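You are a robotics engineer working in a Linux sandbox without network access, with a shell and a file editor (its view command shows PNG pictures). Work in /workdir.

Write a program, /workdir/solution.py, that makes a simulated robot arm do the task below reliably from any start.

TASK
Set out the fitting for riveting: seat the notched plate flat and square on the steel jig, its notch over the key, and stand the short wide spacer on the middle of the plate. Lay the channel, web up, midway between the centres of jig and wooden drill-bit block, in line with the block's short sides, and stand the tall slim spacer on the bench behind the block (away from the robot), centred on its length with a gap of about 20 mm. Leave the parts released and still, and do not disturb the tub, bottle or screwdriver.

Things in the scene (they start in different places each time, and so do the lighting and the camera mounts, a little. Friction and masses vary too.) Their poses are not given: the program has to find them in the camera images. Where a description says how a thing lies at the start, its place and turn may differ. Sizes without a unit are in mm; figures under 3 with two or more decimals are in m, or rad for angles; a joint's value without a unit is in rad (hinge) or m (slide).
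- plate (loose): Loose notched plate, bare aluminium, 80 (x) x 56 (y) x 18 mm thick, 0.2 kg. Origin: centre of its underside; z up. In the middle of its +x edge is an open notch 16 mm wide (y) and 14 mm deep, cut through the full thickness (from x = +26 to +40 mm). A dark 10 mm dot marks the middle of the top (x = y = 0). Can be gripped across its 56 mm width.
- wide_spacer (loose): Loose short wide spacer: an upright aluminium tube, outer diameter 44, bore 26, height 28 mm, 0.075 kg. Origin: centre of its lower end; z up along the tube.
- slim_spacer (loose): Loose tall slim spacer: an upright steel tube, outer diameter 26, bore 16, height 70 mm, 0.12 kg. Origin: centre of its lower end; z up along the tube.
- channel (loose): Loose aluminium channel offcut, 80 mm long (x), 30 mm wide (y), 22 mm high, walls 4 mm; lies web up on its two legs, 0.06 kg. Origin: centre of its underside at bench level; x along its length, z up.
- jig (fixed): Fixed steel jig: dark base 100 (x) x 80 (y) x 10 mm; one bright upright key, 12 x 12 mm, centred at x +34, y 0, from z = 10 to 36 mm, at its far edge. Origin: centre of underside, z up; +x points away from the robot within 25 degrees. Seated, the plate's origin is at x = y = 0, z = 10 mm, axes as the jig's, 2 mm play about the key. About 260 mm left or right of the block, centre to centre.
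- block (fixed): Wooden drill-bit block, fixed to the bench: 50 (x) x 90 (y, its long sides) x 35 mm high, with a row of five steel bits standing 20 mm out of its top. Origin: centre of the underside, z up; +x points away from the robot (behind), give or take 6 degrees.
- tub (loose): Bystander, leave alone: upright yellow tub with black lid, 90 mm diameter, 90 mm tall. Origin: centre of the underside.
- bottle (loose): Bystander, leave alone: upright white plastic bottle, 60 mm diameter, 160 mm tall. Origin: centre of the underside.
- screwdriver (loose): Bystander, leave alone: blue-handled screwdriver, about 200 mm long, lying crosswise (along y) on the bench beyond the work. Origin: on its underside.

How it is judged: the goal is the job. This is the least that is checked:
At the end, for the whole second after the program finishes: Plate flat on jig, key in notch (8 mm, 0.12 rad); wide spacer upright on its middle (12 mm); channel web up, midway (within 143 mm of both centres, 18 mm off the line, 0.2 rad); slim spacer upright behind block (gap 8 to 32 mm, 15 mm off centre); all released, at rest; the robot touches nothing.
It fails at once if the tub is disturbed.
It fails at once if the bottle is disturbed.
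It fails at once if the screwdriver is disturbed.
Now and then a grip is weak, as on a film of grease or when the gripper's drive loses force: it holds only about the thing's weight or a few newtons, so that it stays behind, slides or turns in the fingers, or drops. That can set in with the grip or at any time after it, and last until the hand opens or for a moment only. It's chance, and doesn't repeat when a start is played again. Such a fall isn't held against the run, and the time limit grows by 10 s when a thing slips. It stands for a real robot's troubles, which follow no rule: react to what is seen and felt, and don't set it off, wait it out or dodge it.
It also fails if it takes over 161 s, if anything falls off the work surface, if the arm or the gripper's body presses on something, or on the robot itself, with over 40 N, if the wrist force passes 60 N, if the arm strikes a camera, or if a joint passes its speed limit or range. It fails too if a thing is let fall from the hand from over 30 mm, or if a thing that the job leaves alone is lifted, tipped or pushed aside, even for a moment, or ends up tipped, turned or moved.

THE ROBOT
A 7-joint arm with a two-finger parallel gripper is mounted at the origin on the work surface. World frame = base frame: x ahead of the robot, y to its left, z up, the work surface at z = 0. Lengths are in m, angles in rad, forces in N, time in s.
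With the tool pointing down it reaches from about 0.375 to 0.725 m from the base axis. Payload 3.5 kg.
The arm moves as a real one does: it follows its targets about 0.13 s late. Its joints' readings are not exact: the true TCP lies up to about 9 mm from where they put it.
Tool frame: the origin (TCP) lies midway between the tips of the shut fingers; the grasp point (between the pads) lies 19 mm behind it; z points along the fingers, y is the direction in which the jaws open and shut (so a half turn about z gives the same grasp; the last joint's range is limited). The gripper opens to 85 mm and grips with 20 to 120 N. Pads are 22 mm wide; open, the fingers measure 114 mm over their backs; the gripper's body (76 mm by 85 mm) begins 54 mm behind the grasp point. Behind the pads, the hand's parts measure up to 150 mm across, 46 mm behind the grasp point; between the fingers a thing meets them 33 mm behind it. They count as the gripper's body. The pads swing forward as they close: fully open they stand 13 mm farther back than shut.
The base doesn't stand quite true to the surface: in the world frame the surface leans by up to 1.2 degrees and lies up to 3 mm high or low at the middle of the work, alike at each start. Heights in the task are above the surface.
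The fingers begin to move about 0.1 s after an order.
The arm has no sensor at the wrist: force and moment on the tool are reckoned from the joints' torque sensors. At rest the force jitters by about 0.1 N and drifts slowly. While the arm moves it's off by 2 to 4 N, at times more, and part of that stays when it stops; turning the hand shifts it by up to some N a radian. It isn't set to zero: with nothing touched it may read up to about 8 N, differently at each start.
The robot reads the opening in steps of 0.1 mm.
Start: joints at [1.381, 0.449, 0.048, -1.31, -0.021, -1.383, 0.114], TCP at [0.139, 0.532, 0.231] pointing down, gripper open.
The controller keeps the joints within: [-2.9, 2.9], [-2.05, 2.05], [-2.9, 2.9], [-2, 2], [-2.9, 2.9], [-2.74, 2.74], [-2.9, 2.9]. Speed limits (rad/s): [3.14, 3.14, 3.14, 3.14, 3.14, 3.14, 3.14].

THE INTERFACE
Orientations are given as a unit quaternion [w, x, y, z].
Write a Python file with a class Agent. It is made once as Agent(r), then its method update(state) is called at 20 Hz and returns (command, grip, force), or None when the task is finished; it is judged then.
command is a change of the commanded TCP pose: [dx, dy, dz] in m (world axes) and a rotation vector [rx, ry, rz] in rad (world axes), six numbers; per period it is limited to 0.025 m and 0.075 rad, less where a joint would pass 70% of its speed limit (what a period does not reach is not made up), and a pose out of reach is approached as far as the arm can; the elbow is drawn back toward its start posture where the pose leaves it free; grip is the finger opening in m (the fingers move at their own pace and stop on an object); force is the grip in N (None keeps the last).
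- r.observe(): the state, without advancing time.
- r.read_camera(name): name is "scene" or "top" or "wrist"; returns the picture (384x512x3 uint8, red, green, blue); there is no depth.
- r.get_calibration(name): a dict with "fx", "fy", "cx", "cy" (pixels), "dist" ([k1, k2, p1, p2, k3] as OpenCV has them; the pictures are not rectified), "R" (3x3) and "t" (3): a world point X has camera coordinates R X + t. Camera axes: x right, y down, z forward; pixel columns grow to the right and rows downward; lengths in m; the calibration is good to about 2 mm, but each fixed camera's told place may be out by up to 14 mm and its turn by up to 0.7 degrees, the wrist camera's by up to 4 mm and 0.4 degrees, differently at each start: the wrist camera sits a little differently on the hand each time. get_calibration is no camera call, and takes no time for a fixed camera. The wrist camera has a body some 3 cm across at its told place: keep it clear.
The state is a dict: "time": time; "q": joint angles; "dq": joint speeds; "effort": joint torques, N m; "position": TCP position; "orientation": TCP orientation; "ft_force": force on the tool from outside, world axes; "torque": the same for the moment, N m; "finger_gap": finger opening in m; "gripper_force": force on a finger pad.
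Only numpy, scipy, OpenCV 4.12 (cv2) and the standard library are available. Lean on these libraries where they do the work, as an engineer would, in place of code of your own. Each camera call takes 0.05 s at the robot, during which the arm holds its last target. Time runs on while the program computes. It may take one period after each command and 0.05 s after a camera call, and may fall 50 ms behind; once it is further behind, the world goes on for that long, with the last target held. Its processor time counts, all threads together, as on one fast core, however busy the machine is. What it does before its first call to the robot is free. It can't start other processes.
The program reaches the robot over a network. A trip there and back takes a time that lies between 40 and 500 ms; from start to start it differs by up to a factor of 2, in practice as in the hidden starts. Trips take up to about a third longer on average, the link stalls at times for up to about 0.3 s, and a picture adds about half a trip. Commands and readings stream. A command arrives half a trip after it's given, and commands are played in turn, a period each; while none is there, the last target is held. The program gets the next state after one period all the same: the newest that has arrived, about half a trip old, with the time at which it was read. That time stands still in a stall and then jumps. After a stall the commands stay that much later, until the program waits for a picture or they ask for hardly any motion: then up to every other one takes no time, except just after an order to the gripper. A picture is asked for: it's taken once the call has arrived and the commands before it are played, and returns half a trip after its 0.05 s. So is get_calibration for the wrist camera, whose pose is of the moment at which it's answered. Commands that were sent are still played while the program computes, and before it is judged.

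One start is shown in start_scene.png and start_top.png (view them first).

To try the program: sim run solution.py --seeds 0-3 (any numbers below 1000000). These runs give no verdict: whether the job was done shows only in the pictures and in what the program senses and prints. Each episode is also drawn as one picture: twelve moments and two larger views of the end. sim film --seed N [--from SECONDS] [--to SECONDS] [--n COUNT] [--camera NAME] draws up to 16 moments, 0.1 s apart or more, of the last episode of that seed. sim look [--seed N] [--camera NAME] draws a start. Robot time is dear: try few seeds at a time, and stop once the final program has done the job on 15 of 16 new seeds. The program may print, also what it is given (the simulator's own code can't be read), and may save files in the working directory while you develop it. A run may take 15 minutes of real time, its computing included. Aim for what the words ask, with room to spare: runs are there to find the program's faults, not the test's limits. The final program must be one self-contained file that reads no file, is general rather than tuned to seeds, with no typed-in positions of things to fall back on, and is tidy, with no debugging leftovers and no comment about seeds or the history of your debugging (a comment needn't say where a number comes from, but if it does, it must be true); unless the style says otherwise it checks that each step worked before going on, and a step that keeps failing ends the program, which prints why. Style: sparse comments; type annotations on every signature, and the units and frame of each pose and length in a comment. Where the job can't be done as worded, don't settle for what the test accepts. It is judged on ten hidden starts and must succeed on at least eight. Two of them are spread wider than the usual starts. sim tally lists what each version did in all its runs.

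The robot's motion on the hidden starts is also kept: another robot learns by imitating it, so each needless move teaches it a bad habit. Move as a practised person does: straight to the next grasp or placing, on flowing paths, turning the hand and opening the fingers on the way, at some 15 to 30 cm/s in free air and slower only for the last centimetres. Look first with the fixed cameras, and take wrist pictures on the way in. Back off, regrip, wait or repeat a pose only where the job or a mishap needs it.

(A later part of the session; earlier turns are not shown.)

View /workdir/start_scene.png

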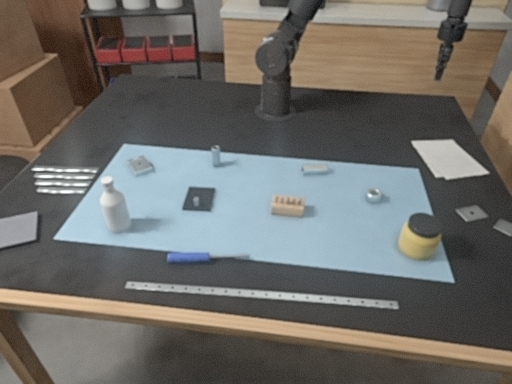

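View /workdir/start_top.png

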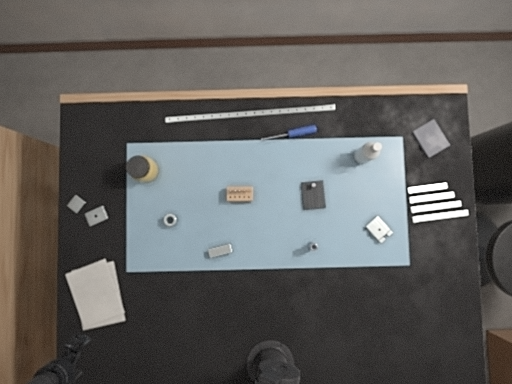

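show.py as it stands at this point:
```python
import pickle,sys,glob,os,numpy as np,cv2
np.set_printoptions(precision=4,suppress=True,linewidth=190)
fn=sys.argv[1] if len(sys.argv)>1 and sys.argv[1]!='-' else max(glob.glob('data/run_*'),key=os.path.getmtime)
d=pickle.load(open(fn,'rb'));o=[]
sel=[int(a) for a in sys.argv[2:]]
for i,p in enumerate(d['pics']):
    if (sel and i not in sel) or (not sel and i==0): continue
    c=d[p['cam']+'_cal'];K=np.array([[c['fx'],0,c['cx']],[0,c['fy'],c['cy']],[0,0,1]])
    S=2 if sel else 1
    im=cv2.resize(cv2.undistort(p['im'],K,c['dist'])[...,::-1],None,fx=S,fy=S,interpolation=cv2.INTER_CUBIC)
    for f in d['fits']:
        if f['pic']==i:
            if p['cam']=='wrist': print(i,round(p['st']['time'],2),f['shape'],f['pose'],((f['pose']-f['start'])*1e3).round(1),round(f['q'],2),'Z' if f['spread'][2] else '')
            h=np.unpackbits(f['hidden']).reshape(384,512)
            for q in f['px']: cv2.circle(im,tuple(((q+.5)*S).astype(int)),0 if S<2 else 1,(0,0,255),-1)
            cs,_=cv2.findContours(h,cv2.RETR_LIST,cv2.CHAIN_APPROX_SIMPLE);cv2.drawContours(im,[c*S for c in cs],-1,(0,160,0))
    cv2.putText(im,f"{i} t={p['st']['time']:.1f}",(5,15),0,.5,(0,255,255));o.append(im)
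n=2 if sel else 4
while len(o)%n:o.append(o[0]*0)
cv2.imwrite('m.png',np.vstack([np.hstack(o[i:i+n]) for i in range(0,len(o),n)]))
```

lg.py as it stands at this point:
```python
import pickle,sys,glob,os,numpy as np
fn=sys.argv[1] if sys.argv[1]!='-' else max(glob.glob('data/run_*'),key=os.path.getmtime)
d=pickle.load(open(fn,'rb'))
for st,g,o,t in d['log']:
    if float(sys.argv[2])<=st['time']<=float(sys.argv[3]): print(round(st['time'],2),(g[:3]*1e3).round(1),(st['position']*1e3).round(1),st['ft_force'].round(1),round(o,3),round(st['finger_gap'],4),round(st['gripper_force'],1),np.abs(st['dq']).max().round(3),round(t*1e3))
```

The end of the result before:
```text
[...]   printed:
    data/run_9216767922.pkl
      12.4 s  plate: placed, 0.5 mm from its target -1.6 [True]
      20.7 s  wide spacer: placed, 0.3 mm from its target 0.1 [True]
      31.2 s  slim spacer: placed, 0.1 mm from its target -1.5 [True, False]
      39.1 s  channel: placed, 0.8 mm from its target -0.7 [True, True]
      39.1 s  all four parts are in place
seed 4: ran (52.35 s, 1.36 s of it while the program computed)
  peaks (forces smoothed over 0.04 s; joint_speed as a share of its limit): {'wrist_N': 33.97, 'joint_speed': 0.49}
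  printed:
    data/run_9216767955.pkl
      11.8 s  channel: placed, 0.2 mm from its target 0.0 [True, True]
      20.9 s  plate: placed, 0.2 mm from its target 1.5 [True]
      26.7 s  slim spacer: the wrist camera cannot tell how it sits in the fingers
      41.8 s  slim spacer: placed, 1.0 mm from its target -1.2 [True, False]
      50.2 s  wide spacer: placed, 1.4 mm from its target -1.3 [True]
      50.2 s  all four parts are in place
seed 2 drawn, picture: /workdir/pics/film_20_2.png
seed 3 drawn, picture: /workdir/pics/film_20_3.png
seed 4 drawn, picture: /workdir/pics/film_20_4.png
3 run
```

```bash
cd /workdir; python3 show.py data/run_9216767955.pkl; cp m.png m2.png;  python3 show.py data/run_9216767967.pkl; python3 lg.py data/run_9216767967.pkl 15.6 19.5; python3 lg.py data/run_9216767967.pkl 24.3 28
```

View /workdir/m.png

View /workdir/m2.png

```text
1 4.24 (0.08, 0.03, 0.022) [ 0.5454  0.0377 -0.0089  2.1111  0.      0.    ] [ 1.6 -1.  -8.9 18.1  0.   0. ] 1.0 Z
1 4.24 (0.08, 0.03, 0.022) [ 0.5454  0.0377 -0.0089  2.1112  0.      0.    ] [-0. -0.  0.  0.  0.  0.] 1.0 
3 9.47 (0.08, 0.03, 0.022) [ 0.6599 -0.0244  0.046  -0.0898  0.0001  0.0001] [-2.1 -1.3  0.   5.9  0.   0. ] 0.72 
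3 9.47 (0.08, 0.03, 0.022) [ 0.6605 -0.0249  0.0428 -0.078  -0.0437  0.0001] [  4.    1.    8.8  17.6 -43.9   0. ] 0.79 Z
3 9.47 (0.1, 0.08, 0.036) [ 0.6717 -0.1546 -0.0089 -0.2695  0.      0.    ] [ -1.1  -0.8   0.  -26.4   0.    0. ] 1.0 
3 9.47 (0.05, 0.09, 0.055) [ 0.6894  0.1077 -0.0089 -0.0749  0.      0.    ] [ 1.1  0.8  0.  20.2  0.   0. ] 0.62 
4 11.81 (0.08, 0.03, 0.022) [ 0.6805 -0.0237 -0.0088 -0.0746  0.      0.    ] [-1.7 -0.1  0.   0.3  0.   0. ] 0.82 
5 14.3 (0.08, 0.056, 0.018) [ 0.6292 -0.2634 -0.0098  1.5169  0.      0.    ] [-0.5  0.4 -1.  15.4  0.   0. ] 1.0 Z
5 14.3 (0.08, 0.056, 0.018) [ 0.6292 -0.2633 -0.0095  1.5158  0.      0.    ] [-0.   0.1  0.  -1.   0.   0. ] 1.0 
7 18.52 (0.08, 0.056, 0.018) [ 0.638  -0.1458  0.0426 -0.2735  0.0003  0.0008] [-1.1  0.2  0.  -2.4  0.   0. ] 0.58 
7 18.52 (0.08, 0.056, 0.018) [ 0.6385 -0.1465  0.0382 -0.2598 -0.0655  0.0008] [-0.  -0.5  1.6 11.4 34.2  0. ] 0.7 Z
7 18.52 (0.1, 0.08, 0.036) [ 0.6724 -0.1544 -0.0089 -0.2709  0.      0.    ] [-0.7  0.6  0.  -1.4  0.   0. ] 0.99 
8 20.9 (0.08, 0.056, 0.018) [ 0.6724 -0.1545  0.0026 -0.2622  0.      0.    ] [ 0.2 -0.1  0.   8.7  0.   0. ] 0.55 
9 22.94 (0.026, 0.026, 0.07) [ 0.4526 -0.1074 -0.009   0.      0.      0.    ] [ 0.7 -0.2  0.   0.   0.   0. ] 0.66 
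10 26.68 (0.026, 0.026, 0.07) [ 0.676   0.1085  0.0665 -0.1485 -0.0004  0.0006] [ 1.5 -1.5  0.   0.   0.   0. ] 0.45 
10 26.68 (0.026, 0.026, 0.07) [ 0.6713  0.1083  0.0596 -0.1484 -0.0111  0.0006] [  17.8   -2.5    4.1    0.  -210.7    0. ] 0.51 Z
11 34.94 (0.026, 0.026, 0.07) [ 0.557   0.1104 -0.0087  0.      0.      0.    ] [0.8 0.6 0.  0.  0.  0. ] 0.73 
12 38.27 (0.026, 0.026, 0.07) [ 0.677   0.1083  0.0669  0.0005 -0.0009 -0.0002] [ 0.4 -0.3  0.   0.   0.   0. ] 0.59 
12 38.27 (0.026, 0.026, 0.07) [ 0.6525  0.108   0.0671  0.0004  0.3127 -0.0002] [ 2.7 -0.1  4.1  0.  13.6  0. ] 0.54 Z
12 38.27 (0.05, 0.09, 0.055) [ 0.6865  0.1064 -0.0089 -0.0699  0.      0.    ] [-1.3  0.3  0.   5.   0.   0. ] 0.77 
12 38.27 (0.2, 0.025, 0.025) [ 0.7631  0.0222 -0.0084  1.557   0.      0.    ] [ 0.8 -0.3  0.  12.6  0.   0. ] 0.53 
13 41.78 (0.026, 0.026, 0.07) [ 0.7404  0.1026 -0.0096  0.0051  0.      0.    ] [0.8 0.1 0.  0.  0.  0. ] 0.69 
14 43.64 (0.044, 0.044, 0.028) [ 0.6229  0.2393 -0.0093  0.      0.      0.    ] [ 0.8 -0.3  0.   0.   0.   0. ] 0.91 
15 47.48 (0.044, 0.044, 0.028) [ 0.6434 -0.1468  0.0559 -0.0608  0.0003  0.0005] [ 0.4 -0.4  0.   0.   0.   0. ] 0.58 
15 47.48 (0.044, 0.044, 0.028) [ 0.6398 -0.1468  0.0522 -0.0607  0.0558  0.0005] [  4.   -0.7   2.2   0.  -44.5   0. ] 0.54 Z
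15 47.48 (0.08, 0.056, 0.018) [ 0.6729 -0.153   0.0026 -0.2679  0.      0.    ] [ 0.5 -0.   0.  -5.7  0.   0. ] 0.86 
16 50.18 (0.044, 0.044, 0.028) [ 0.6717 -0.1523  0.0193 -0.0679  0.      0.    ] [0.5 0.7 0.  0.  0.  0. ] 0.59 
1 4.64 (0.08, 0.03, 0.022) [ 0.5824  0.3032 -0.0063  2.5845  0.      0.    ] [-2.7  0.8 -6.3  9.2  0.   0. ] 0.99 Z
1 4.64 (0.08, 0.03, 0.022) [ 0.5824  0.3032 -0.0062  2.5849  0.      0.    ] [-0.  -0.   0.   0.5  0.   0. ] 0.99 
2 8.86 (0.08, 0.03, 0.022) [ 0.6268 -0.0972  0.049  -0.0624 -0.0007  0.0002] [-0.2 -0.4  0.   6.   0.   0. ] 0.79 
2 8.86 (0.08, 0.03, 0.022) [ 0.6267 -0.0971  0.0493 -0.0658  0.0091  0.0002] [  7.1   1.1  12.3   2.6 -90.2   0. ] 0.8 Z
2 8.86 (0.1, 0.08, 0.036) [ 0.6426 -0.227  -0.0062 -0.3435  0.      0.    ] [  0.1  -0.7   0.  -51.4   0.    0. ] 1.0 
2 8.86 (0.05, 0.09, 0.055) [ 0.6613  0.033  -0.0062 -0.0673  0.      0.    ] [-0.5 -0.4  0.  52.   0.   0. ] 0.8 
3 11.21 (0.08, 0.03, 0.022) [ 0.6514 -0.0975 -0.0057 -0.0731  0.      0.    ] [-0.6 -0.5  0.  -5.8  0.   0. ] 0.92 
5 15.4 (0.08, 0.056, 0.018) [ 0.4925 -0.1126 -0.0057  2.4002  0.      0.    ] [ 0.2 -0.4  0.1  4.9  0.   0. ] 1.0 Z
5 15.4 (0.08, 0.056, 0.018) [ 0.4926 -0.1126 -0.0058  2.4001  0.      0.    ] [ 0.  -0.   0.  -0.1  0.   0. ] 1.0 
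6 19.21 (0.08, 0.056, 0.018) [ 0.4891 -0.1156 -0.0058  2.3504  0.      0.    ] [-0.7  0.7  0.  18.2  0.   0. ] 1.0 
7 20.66 (0.08, 0.056, 0.018) [ 0.4901 -0.1132 -0.0058  2.3506  0.      0.    ] [ 0.1 -0.8  0.   0.2  0.   0. ] 1.0 
9 26.16 (0.08, 0.056, 0.018) [ 0.6114 -0.2155  0.0458 -0.3532  0.0006 -0.0007] [-0.2  0.2  0.  -8.4  0.   0. ] 0.57 
9 26.16 (0.08, 0.056, 0.018) [ 0.6095 -0.215   0.0414 -0.3509  0.0161 -0.0007] [ 1.2 -0.4  1.6 -6.1 15.6  0. ] 0.91 Z
9 26.16 (0.1, 0.08, 0.036) [ 0.645  -0.2254 -0.0062 -0.3419  0.      0.    ] [-0.1 -0.7  0.   1.6  0.   0. ] 0.87 
10 28.1 (0.08, 0.056, 0.018) [ 0.6442 -0.2257  0.0068 -0.3323  0.      0.    ] [ 1.2 -0.9  0.   9.6  0.   0. ] 0.97 
11 29.88 (0.044, 0.044, 0.028) [ 0.5198 -0.235  -0.0031  0.      0.      0.    ] [0.2 0.  0.  0.  0.  0. ] 0.94 
12 32.75 (0.044, 0.044, 0.028) [ 0.6163 -0.2167  0.0597 -0.333  -0.001  -0.0001] [ 0.4 -0.4  0.   0.   0.   0. ] 0.67 
12 32.75 (0.08, 0.056, 0.018) [ 0.6438 -0.2265  0.0068 -0.3374  0.      0.    ] [ 0.1  0.6  0.  -5.1  0.   0. ] 1.0 
13 35.42 (0.044, 0.044, 0.028) [ 0.643  -0.2253  0.0241 -0.3374  0.      0.    ] [ 0.3 -0.8  0.   0.   0.   0. ] 0.75 
14 37.88 (0.026, 0.026, 0.07) [ 0.4613  0.0183 -0.0054 -0.1     0.      0.    ] [0.2 0.7 0.  0.  0.  0. ] 0.88 
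15 41.13 (0.026, 0.026, 0.07) [ 0.6497  0.0336  0.07   -0.2167  0.0003 -0.0001] [-0.6 -0.4  0.   0.   0.   0. ] 0.55 
15 41.13 (0.026, 0.026, 0.07) [ 0.6491  0.0334  0.0711 -0.2167  0.0255 -0.0001] [ 17.8  -0.2  18.9   0.  -74.8   0. ] 0.69 Z
15 41.13 (0.05, 0.09, 0.055) [ 0.6583  0.0325 -0.0062 -0.0842  0.      0.    ] [ -1.5  -0.8   0.  -16.9   0.    0. ] 0.76 
15 41.13 (0.2, 0.025, 0.025) [ 0.7489  0.0256 -0.0044  1.4055  0.      0.    ] [ -0.5   1.    0.  -15.4   0.    0. ] 0.61 
16 44.93 (0.026, 0.026, 0.07) [ 0.7125  0.0234 -0.0076 -0.2342  0.      0.    ] [1.3 1.1 0.  0.  0.  0. ] 0.36 
15.6 [ 492.2 -112.2   59.4] [ 484.8 -107.3   70.9] [-0.7  1.8 -3. ] 0.082 0.0819 0.0 0.024 0
15.65 [ 492.6 -112.6   53.3] [ 485.2 -106.8   70.8] [-1.2  1.3 -3.9] 0.082 0.0819 0.0 0.053 0
15.7 [ 492.6 -112.6   46.5] [ 485.9 -106.7   70.5] [-0.5 -0.8 -3. ] 0.082 0.0819 0.0 0.074 0
15.74 [ 492.6 -112.6   39.5] [ 487.1 -106.9   69.7] [-1.1  0.6 -4.1] 0.082 0.0819 0.0 0.11 0
15.8 [ 492.6 -112.6   32.5] [ 489.4 -107.4   67.4] [-0.3  2.5 -4.1] 0.082 0.0819 0.0 0.162 0
15.85 [ 492.6 -112.6   25.5] [ 491.3 -109.1   63.9] [ 0.1  1.  -1.8] 0.082 0.0819 0.0 0.196 0
15.9 [ 492.6 -112.6   18.5] [ 492.6 -110.7   59.2] [-0.8  1.4 -3. ] 0.082 0.0819 0.0 0.235 0
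15.95 [ 492.6 -112.6   11.7] [ 493.6 -112.3   53.8] [-0.7  0.1 -1.8] 0.082 0.0819 0.0 0.282 0
15.99 [ 492.6 -112.6    5.6] [ 494.5 -113.6   48.8] [-0.2 -0.8 -1.2] 0.082 0.0819 0.0 0.366 0
16.05 [ 492.6 -112.6    0.6] [ 494.5 -114.3   40.9] [-0.6 -0.1 -3.3] 0.082 0.0819 0.0 0.287 0
16.1 [ 492.6 -112.6   -2.9] [ 494.2 -113.5   33.9] [ 0.1  1.1 -3.9] 0.082 0.0819 0.0 0.3 0
16.15 [ 492.6 -112.6   -4.9] [ 494.2 -113.    27. ] [ 0.7 -0.6 -4.2] 0.082 0.0819 0.0 0.316 0
16.2 [ 492.6 -112.6   -5.7] [ 494.1 -112.6   20.2] [ 0.4 -1.2 -4.3] 0.082 0.0819 0.0 0.289 0
16.24 [ 492.6 -112.6   -5.9] [ 494.  -112.6   14.9] [ 0.1  0.6 -5.5] 0.082 0.0819 0.0 0.276 0
16.29 [ 492.6 -112.6   -5.9] [ 493.7 -112.7    9. ] [ 0.   0.6 -3.2] 0.0 0.0819 0.0 0.246 0
16.35 [ 492.6 -112.6   -5.9] [ 493.2 -113.     3. ] [ 0.8  0.4 -4.1] 0.0 0.0819 0.0 0.19 0
16.4 [ 492.6 -112.6   -5.9] [ 492.8 -113.5   -0.8] [ 0.9 -0.2 -4.7] 0.0 0.0819 0.0 0.139 0
16.45 [ 492.6 -112.6   -5.9] [ 492.7 -113.6   -3.2] [ 0.7  1.5 -4.2] 0.0 0.0819 0.0 0.084 0
16.5 [ 492.6 -112.6   -5.9] [ 492.6 -113.3   -4.6] [ 1.7  0.5 -3.7] 0.0 0.0819 0.0 0.066 0
16.55 [ 492.6 -112.6   -5.9] [ 492.4 -113.1   -5.4] [ 1.   0.1 -2.8] 0.0 0.0819 0.0 0.065 0
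16.6 [ 492.6 -112.6   -5.9] [ 492.  -112.9   -5.8] [-1.6  1.3 -3.2] 0.0 0.0764 0.0 0.065 0
16.65 [ 492.6 -112.6   -5.9] [ 491.6 -112.7   -6.1] [-0.   0.1 -3.9] 0.0 0.0695 0.0 0.059 0
16.7 [ 492.6 -112.6   -5.9] [ 491.1 -112.5   -6.3] [ 0.2 -0.3 -3.9] 0.0 0.0625 0.0 0.057 0
16.75 [ 492.6 -112.6   -5.7] [ 492.6 -112.1   -6. ] [ 0.1  1.2 16. ] 0.0 0.0555 27.2 0.183 1
16.79 [ 492.6 -112.6   -4.7] [ 492.8 -111.7   -6. ] [-1.  -3.6  1.6] 0.0 0.0555 25.7 0.073 0
16.79 [ 492.6 -112.6   -2.2] [ 492.8 -111.7   -6. ] [-1.  -3.6  1.6] 0.0 0.0555 25.7 0.073 0
16.79 [ 492.8 -112.8    2.1] [ 492.8 -111.7   -6. ] [-1.  -3.6  1.6] 0.0 0.0555 25.7 0.073 0
16.95 [ 493.3 -113.2    8.2] [ 492.8 -111.6   -6. ] [-1.  -0.8 -2.6] 0.0 0.0555 25.0 0.048 0
17.0 [ 494.2 -114.    15.8] [ 492.8 -111.6   -6. ] [-0.9 -1.2 -3.4] 0.0 0.0555 25.0 0.028 0
17.05 [ 495.6 -115.3   23.9] [ 492.8 -111.6   -6. ] [-0.8 -0.9 -3.5] 0.0 0.0555 25.0 0.016 0
17.09 [ 497.6 -117.    31.5] [ 492.8 -111.6   -6. ] [-0.7 -0.5 -4.1] 0.0 0.0555 24.9 0.023 0
17.15 [ 499.9 -119.    37.6] [ 492.8 -111.6   -5.9] [-1.3 -0.3 -6.6] 0.0 0.0555 24.4 0.039 0
17.2 [ 502.6 -121.4   41.9] [ 492.6 -111.8   -5.6] [-0.7 -0.1 -7.4] 0.0 0.0555 24.2 0.056 0
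17.25 [ 505.4 -123.8   44.4] [ 491.8 -111.9   -4.7] [ 0.  -1.4 -7.5] 0.0 0.0555 23.8 0.139 0
17.3 [ 508.2 -126.3   45.4] [ 491.3 -112.4   -1.8] [ 0.1  0.4 -7.3] 0.0 0.0555 23.8 0.225 0
17.35 [ 511.1 -128.8   45.6] [ 491.3 -113.3    3.4] [-0.8  0.5 -6.3] 0.0 0.0554 23.7 0.315 0
17.39 [ 513.9 -131.3   45.6] [ 491.6 -114.3    8.9] [ 1.   0.1 -8.1] 0.0 0.0549 23.6 0.386 1
17.44 [ 516.8 -133.8   45.6] [ 492.4 -115.9   16.5] [-0.6 -0.  -5.1] 0.0 0.0497 0.0 0.438 0
17.49 [ 519.2 -136.    45.6] [ 494.4 -117.4   24.1] [ 0.6 -0.5 -2.9] 0.0 0.042 0.0 0.617 0
17.54 [ 521.  -137.6   45.6] [ 496.7 -119.    31. ] [-1.8  0.6 -3.9] 0.0 0.0342 0.0 0.775 0
17.59 [ 522.2 -138.6   45.6] [ 499.3 -120.8   36.5] [ 1.2  0.4 -3.4] 0.0 0.0262 0.0 0.922 0
17.64 [ 522.8 -139.1   45.6] [ 502.2 -122.9   41.3] [-0.8  0.5 -4.4] 0.0 0.0181 0.0 1.018 0
17.7 [ 523.  -139.3   45.6] [ 505.9 -125.5   44.9] [ 0.5 -0.2 -3.9] 0.0 0.0088 0.0 1.089 0
17.75 [ 523.  -139.3   45.8] [ 508.7 -127.6   46.2] [ 0.7  0.7 -5.3] 0.0 0.0011 0.0 1.092 2
17.8 [ 523.  -139.3   46.8] [ 511.5 -129.9   46.8] [-0.7 -0.3 -3.2] 0.0 0.0 0.0 1.095 0
17.84 [ 522.8 -139.2   49.2] [ 513.8 -131.9   46.9] [ 0.1 -1.2 -3.9] 0.0 0.0 0.0 1.041 0
17.9 [ 522.2 -138.7   53.4] [ 516.7 -134.6   47. ] [ 0.1  0.  -3.5] 0.0 0.0 0.0 0.916 0
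17.95 [ 520.5 -137.4   59.4] [ 518.8 -136.8   47. ] [-0.2 -1.  -3.1] 0.085 0.0 0.0 0.703 0
18.0 [ 517.6 -135.2   66.8] [ 520.7 -138.8   47. ] [ 1.1 -0.3 -4.6] 0.085 0.0 0.0 0.535 0
18.04 [ 513.5 -132.    74.9] [ 522.1 -140.1   47. ] [ 0.  -1.  -3.4] 0.085 0.0 0.0 0.37 0
18.1 [ 508.7 -128.3   83.1] [ 523.  -140.5   47. ] [-0.5  0.1 -3.7] 0.085 0.0 0.0 0.165 0
18.15 [ 503.9 -124.6   90.5] [ 523.  -140.4   47.1] [ 0.3  0.3 -3.7] 0.085 0.0 0.0 0.08 0
18.2 [ 499.8 -121.5   96.5] [ 522.9 -140.3   47.4] [ 0.6  0.8 -1.9] 0.085 0.0 0.0 0.056 0
18.25 [ 496.8 -119.2  100.7] [ 522.1 -139.9   47.9] [ 0.1  0.4 -3.2] 0.085 0.0 0.0 0.109 0
18.3 [ 495.2 -118.   103. ] [ 521.1 -139.3   50.3] [-1.3  0.3 -5.8] 0.085 0.0 0.0 0.153 0
18.35 [ 494.6 -117.5  104. ] [ 520.4 -138.1   55.3] [-0.1 -0.2 -4.1] 0.085 0.0035 0.0 0.234 0
18.4 [ 494.4 -117.4  104.2] [ 519.5 -136.1   62.4] [-0.5 -1.8 -5.1] 0.085 0.0108 0.0 0.327 0
18.45 [ 494.4 -117.4  104.2] [ 516.7 -133.4   70.2] [ 0.8 -1.3 -3.8] 0.085 0.0184 0.0 0.379 0
18.5 [ 494.4 -117.4  104.2] [ 512.9 -130.3   78.2] [ 0.6  1.  -4. ] 0.085 0.0258 0.0 0.404 0
18.55 [ 494.4 -117.4  104.2] [ 508.7 -126.8   85.8] [-0.9  0.6 -5.1] 0.085 0.0332 0.0 0.385 0
18.6 [ 494.4 -117.4  104.2] [ 504.5 -123.4   92.5] [ 0.3 -1.1 -3.6] 0.085 0.0408 0.0 0.324 0
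18.65 [ 494.4 -117.4  104.2] [ 500.1 -119.9   97.7] [ 0.6 -2.  -3.3] 0.085 0.0482 0.0 0.246 0
18.7 [ 494.4 -117.4  104.2] [ 498.2 -116.7  101.1] [-1.2  3.  -3.3] 0.085 0.0556 0.0 0.16 0
18.75 [ 494.4 -117.4  104.2] [ 496.6 -116.   103. ] [-1.   0.6 -4.6] 0.085 0.0629 0.0 0.084 0
18.79 [ 493.5 -118.7  104.2] [ 495.7 -115.9  103.8] [ 1.2  0.3 -2.9] 0.085 0.0688 0.0 0.048 250
19.4 [ 493.4 -118.6  104.2] [ 493.7 -118.6  104.3] [ 1.1 -0.4 -4. ] 0.085 0.0851 0.0 0.006 0
19.45 [ 493.2 -118.4  104.2] [ 493.8 -118.6  104.3] [ 1.5  0.1 -4.4] 0.085 0.0851 0.0 0.004 0
19.5 [ 492.8 -118.2  104. ] [ 493.8 -118.6  104.3] [ 1.4  0.2 -4.4] 0.085 0.0851 0.0 0.005 0
24.31 [ 607.6 -213.7   45.6] [ 592.8 -198.2   46.4] [-1.4 -1.3 -6.6] 0.0 0.0552 30.1 1.267 0
24.36 [ 608.6 -214.5   45.6] [ 595.8 -200.8   46.4] [-1.2 -2.  -6.4] 0.0 0.0552 30.1 1.276 0
24.4 [ 609.1 -214.9   45.6] [ 598.2 -202.8   46.4] [-2.4 -1.9 -7.6] 0.0 0.0552 30.1 1.136 0
24.46 [ 609.3 -215.1   45.6] [ 601.5 -205.6   46.3] [-2.7 -1.9 -6.4] 0.0 0.0552 30.1 1.034 0
24.5 [ 609.4 -215.2   45.6] [ 603.6 -207.2   46.3] [-1.3 -1.7 -6.2] 0.0 0.0552 30.1 0.989 0
24.56 [ 609.4 -215.2   45.6] [ 606.  -209.3   46.3] [-0.5 -2.9 -5.1] 0.0 0.0552 30.1 0.853 0
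24.61 [ 609.4 -215.2   45.6] [ 607.7 -211.3   46.4] [-0.6 -2.7 -6.2] 0.0 0.0552 30.1 0.686 0
24.66 [ 609.4 -215.2   45.6] [ 609.1 -213.1   46.6] [-1.7 -3.2 -6.3] 0.0 0.0552 30.1 0.499 0
24.71 [ 609.4 -215.2   45.6] [ 610.3 -214.2   46.7] [-1.8 -2.4 -6.1] 0.0 0.0552 30.1 0.335 0
24.76 [ 609.4 -215.2   45.6] [ 610.6 -214.7   46.5] [-3.5 -0.3 -5.7] 0.0 0.0552 30.1 0.214 0
24.81 [ 609.4 -215.2   45.6] [ 610.5 -214.7   45.7] [-2.5 -2.9 -5.7] 0.0 0.0552 30.1 0.144 0
24.85 [ 609.4 -215.2   45.6] [ 610.4 -214.6   44.9] [-1.8 -2.5 -5.5] 0.0 0.0552 30.1 0.148 0
24.9 [ 609.4 -215.2   45.6] [ 610.4 -214.5   44.7] [-0.4 -2.7 -4.9] 0.0 0.0552 30.1 0.146 0
24.96 [ 609.4 -215.2   45.6] [ 610.5 -214.6   44.8] [-0.3 -2.8 -5. ] 0.0 0.0552 30.1 0.141 0
25.01 [ 609.4 -215.2   45.6] [ 610.2 -214.7   45. ] [-1.3 -2.3 -6. ] 0.0 0.0552 30.1 0.137 0
25.06 [ 609.4 -215.2   45.6] [ 610.2 -214.9   45.1] [-1.3 -1.9 -7. ] 0.0 0.0552 30.1 0.133 0
25.1 [ 609.4 -215.2   45.6] [ 610.1 -214.9   45.2] [-1.2 -1.1 -6.4] 0.0 0.0552 30.1 0.132 0
25.16 [ 609.4 -215.2   45.6] [ 610.1 -215.1   45.3] [-0.8 -1.5 -7. ] 0.0 0.0552 30.1 0.127 0
25.21 [ 609.4 -215.2   45.6] [ 610.1 -215.1   45.4] [-1.  -1.4 -7.4] 0.0 0.0552 30.1 0.128 0
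25.25 [ 609.4 -215.2   45.6] [ 610.1 -215.1   45.5] [-1.1 -1.4 -7.6] 0.0 0.0552 30.1 0.122 0
25.31 [ 609.4 -215.2   45.6] [ 610.  -215.2   45.6] [-1.  -1.2 -8.3] 0.0 0.0552 30.1 0.126 1
25.35 [ 609.4 -215.2   45.6] [ 610.  -215.2   45.6] [-1.3 -1.4 -8.2] 0.0 0.0552 30.1 0.12 0
25.4 [ 609.4 -215.2   45.6] [ 610.  -215.2   45.6] [-1.4 -1.5 -7.8] 0.0 0.0552 30.1 0.116 0
25.46 [ 609.4 -215.2   45.6] [ 610.  -215.2   45.7] [-1.7 -1.3 -7.8] 0.0 0.0552 30.1 0.116 0
25.51 [ 609.4 -215.2   45.6] [ 610.  -215.2   45.7] [-1.8 -1.4 -7.5] 0.0 0.0552 30.1 0.112 0
25.56 [ 609.4 -215.2   45.6] [ 610.  -215.2   45.7] [-1.7 -1.5 -7.3] 0.0 0.0552 30.1 0.111 3
25.9 [ 610.2 -215.2   45.7] [ 610.  -215.2   45.7] [-1.3 -1.7 -7.3] 0.0 0.0552 30.1 0.018 216
26.32 [ 610.9 -215.4   45.7] [ 610.  -215.2   45.7] [-1.3 -2.3 -7. ] 0.0 0.0552 30.1 0.002 0
26.38 [ 612.8 -216.    45.7] [ 610.  -215.2   45.7] [-1.3 -2.4 -6.9] 0.0 0.0552 30.1 0.005 0
26.42 [ 616.2 -217.    45.7] [ 610.  -215.2   45.7] [-1.3 -2.3 -6.9] 0.0 0.0552 30.1 0.003 0
26.48 [ 621.  -218.4   45.7] [ 610.  -215.2   45.7] [-1.2 -2.5 -7. ] 0.0 0.0552 30.1 0.021 0
26.52 [ 626.7 -220.    45.7] [ 610.1 -215.1   45.7] [-1.8 -3.  -7.4] 0.0 0.0552 30.1 0.057 0
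26.57 [ 632.3 -221.7   45.5] [ 610.2 -215.2   45.5] [-2.1 -3.9 -7. ] 0.0 0.0552 30.1 0.085 0
26.62 [ 637.1 -223.1   45. ] [ 610.3 -215.2   45.2] [-3.2 -4.4 -7.8] 0.0 0.0552 30.1 0.119 0
26.68 [ 640.5 -224.1   43.6] [ 612.1 -215.6   46.6] [-1.6 -2.5 -5.2] 0.0 0.0552 30.1 0.212 0
26.72 [ 642.4 -224.7   41.1] [ 615.2 -216.6   47.5] [-2.6 -2.8 -6.4] 0.0 0.0552 30.1 0.3 0
26.77 [ 643.1 -224.9   37.6] [ 619.5 -217.7   47.8] [-2.5 -0.8 -5.3] 0.0 0.0552 30.1 0.39 1
26.82 [ 643.3 -225.    33.3] [ 625.2 -219.3   47.6] [-3.3 -2.1 -5.1] 0.0 0.0552 30.1 0.452 0
26.88 [ 643.3 -225.    28.6] [ 630.3 -220.8   47.4] [-1.2 -2.3 -6.1] 0.0 0.0552 30.1 0.436 0
26.93 [ 643.3 -225.    23.7] [ 635.1 -222.5   46.7] [-1.7 -1.9 -6.1] 0.0 0.0552 30.1 0.353 0
26.98 [ 643.3 -225.    18.9] [ 639.8 -224.3   45.3] [-0.1 -3.5 -6.6] 0.0 0.0552 30.1 0.254 0
27.02 [ 643.3 -225.    14.6] [ 642.  -224.9   43. ] [-1.3 -2.8 -6.7] 0.0 0.0552 30.1 0.13 0
27.07 [ 643.3 -225.    11.1] [ 642.4 -225.    39.5] [-2.9 -1.  -6.5] 0.0 0.0552 30.1 0.109 0
27.12 [ 643.3 -225.     8.7] [ 642.5 -224.9   35.5] [-1.9 -1.1 -7.7] 0.0 0.0552 30.1 0.106 0
27.18 [ 643.3 -225.     7.3] [ 642.9 -224.9   31.5] [-2.  -1.3 -5. ] 0.0 0.0552 30.1 0.18 0
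27.23 [ 643.3 -225.     6.7] [ 643.7 -225.1   26.8] [-1.7 -2.  -5.4] 0.0 0.0552 30.1 0.217 1
27.27 [ 643.3 -225.     6.6] [ 644.1 -225.2   22.7] [-2.6 -1.9 -5.1] 0.0 0.0552 30.1 0.2 0
27.32 [ 643.3 -225.     6.6] [ 644.1 -225.1   17.2] [-2.  -1.3 -7. ] 0.0 0.0552 30.1 0.143 0
27.37 [ 643.3 -225.     6.6] [ 643.8 -225.    13.9] [-2.9  0.1 -6.7] 0.0 0.0552 30.1 0.118 0
27.43 [ 643.3 -225.     6.6] [ 643.5 -224.9   10.4] [-2.2 -3.1 -5.9] 0.0 0.0552 30.1 0.082 1
27.48 [ 643.3 -225.     9.2] [ 643.3 -225.     8.9] [-2.9 -2.4  0.9] 0.0 0.0552 31.0 0.068 0
27.52 [ 643.3 -225.     9.2] [ 643.3 -225.1    8.8] [-3.6 -0.3  5.3] 0.076 0.0552 31.3 0.068 0
27.57 [ 643.3 -225.     9.2] [ 643.7 -225.3    8.7] [-4.7 -0.8 14.5] 0.076 0.0552 32.4 0.071 0
27.62 [ 643.3 -225.     9.2] [ 643.9 -225.4    8.7] [-6.3 -0.5 17.6] 0.076 0.0552 32.7 0.061 0
27.68 [ 643.3 -225.     9.2] [ 644.  -225.4    8.7] [-5.4 -0.1 17.3] 0.076 0.0552 32.6 0.061 0
27.73 [ 643.3 -225.     9.2] [ 644.  -225.4    8.8] [-3.3 -0.9 10. ] 0.076 0.0552 31.8 0.068 0
27.77 [ 643.3 -225.     9.2] [ 644.  -225.4    8.8] [-2.6 -0.8  7.3] 0.076 0.0552 31.5 0.067 0
27.82 [ 643.2 -225.1    8.3] [ 644.  -225.4    7.9] [-1.5 -1.7 -3.9] 0.076 0.0599 0.0 0.077 36
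```

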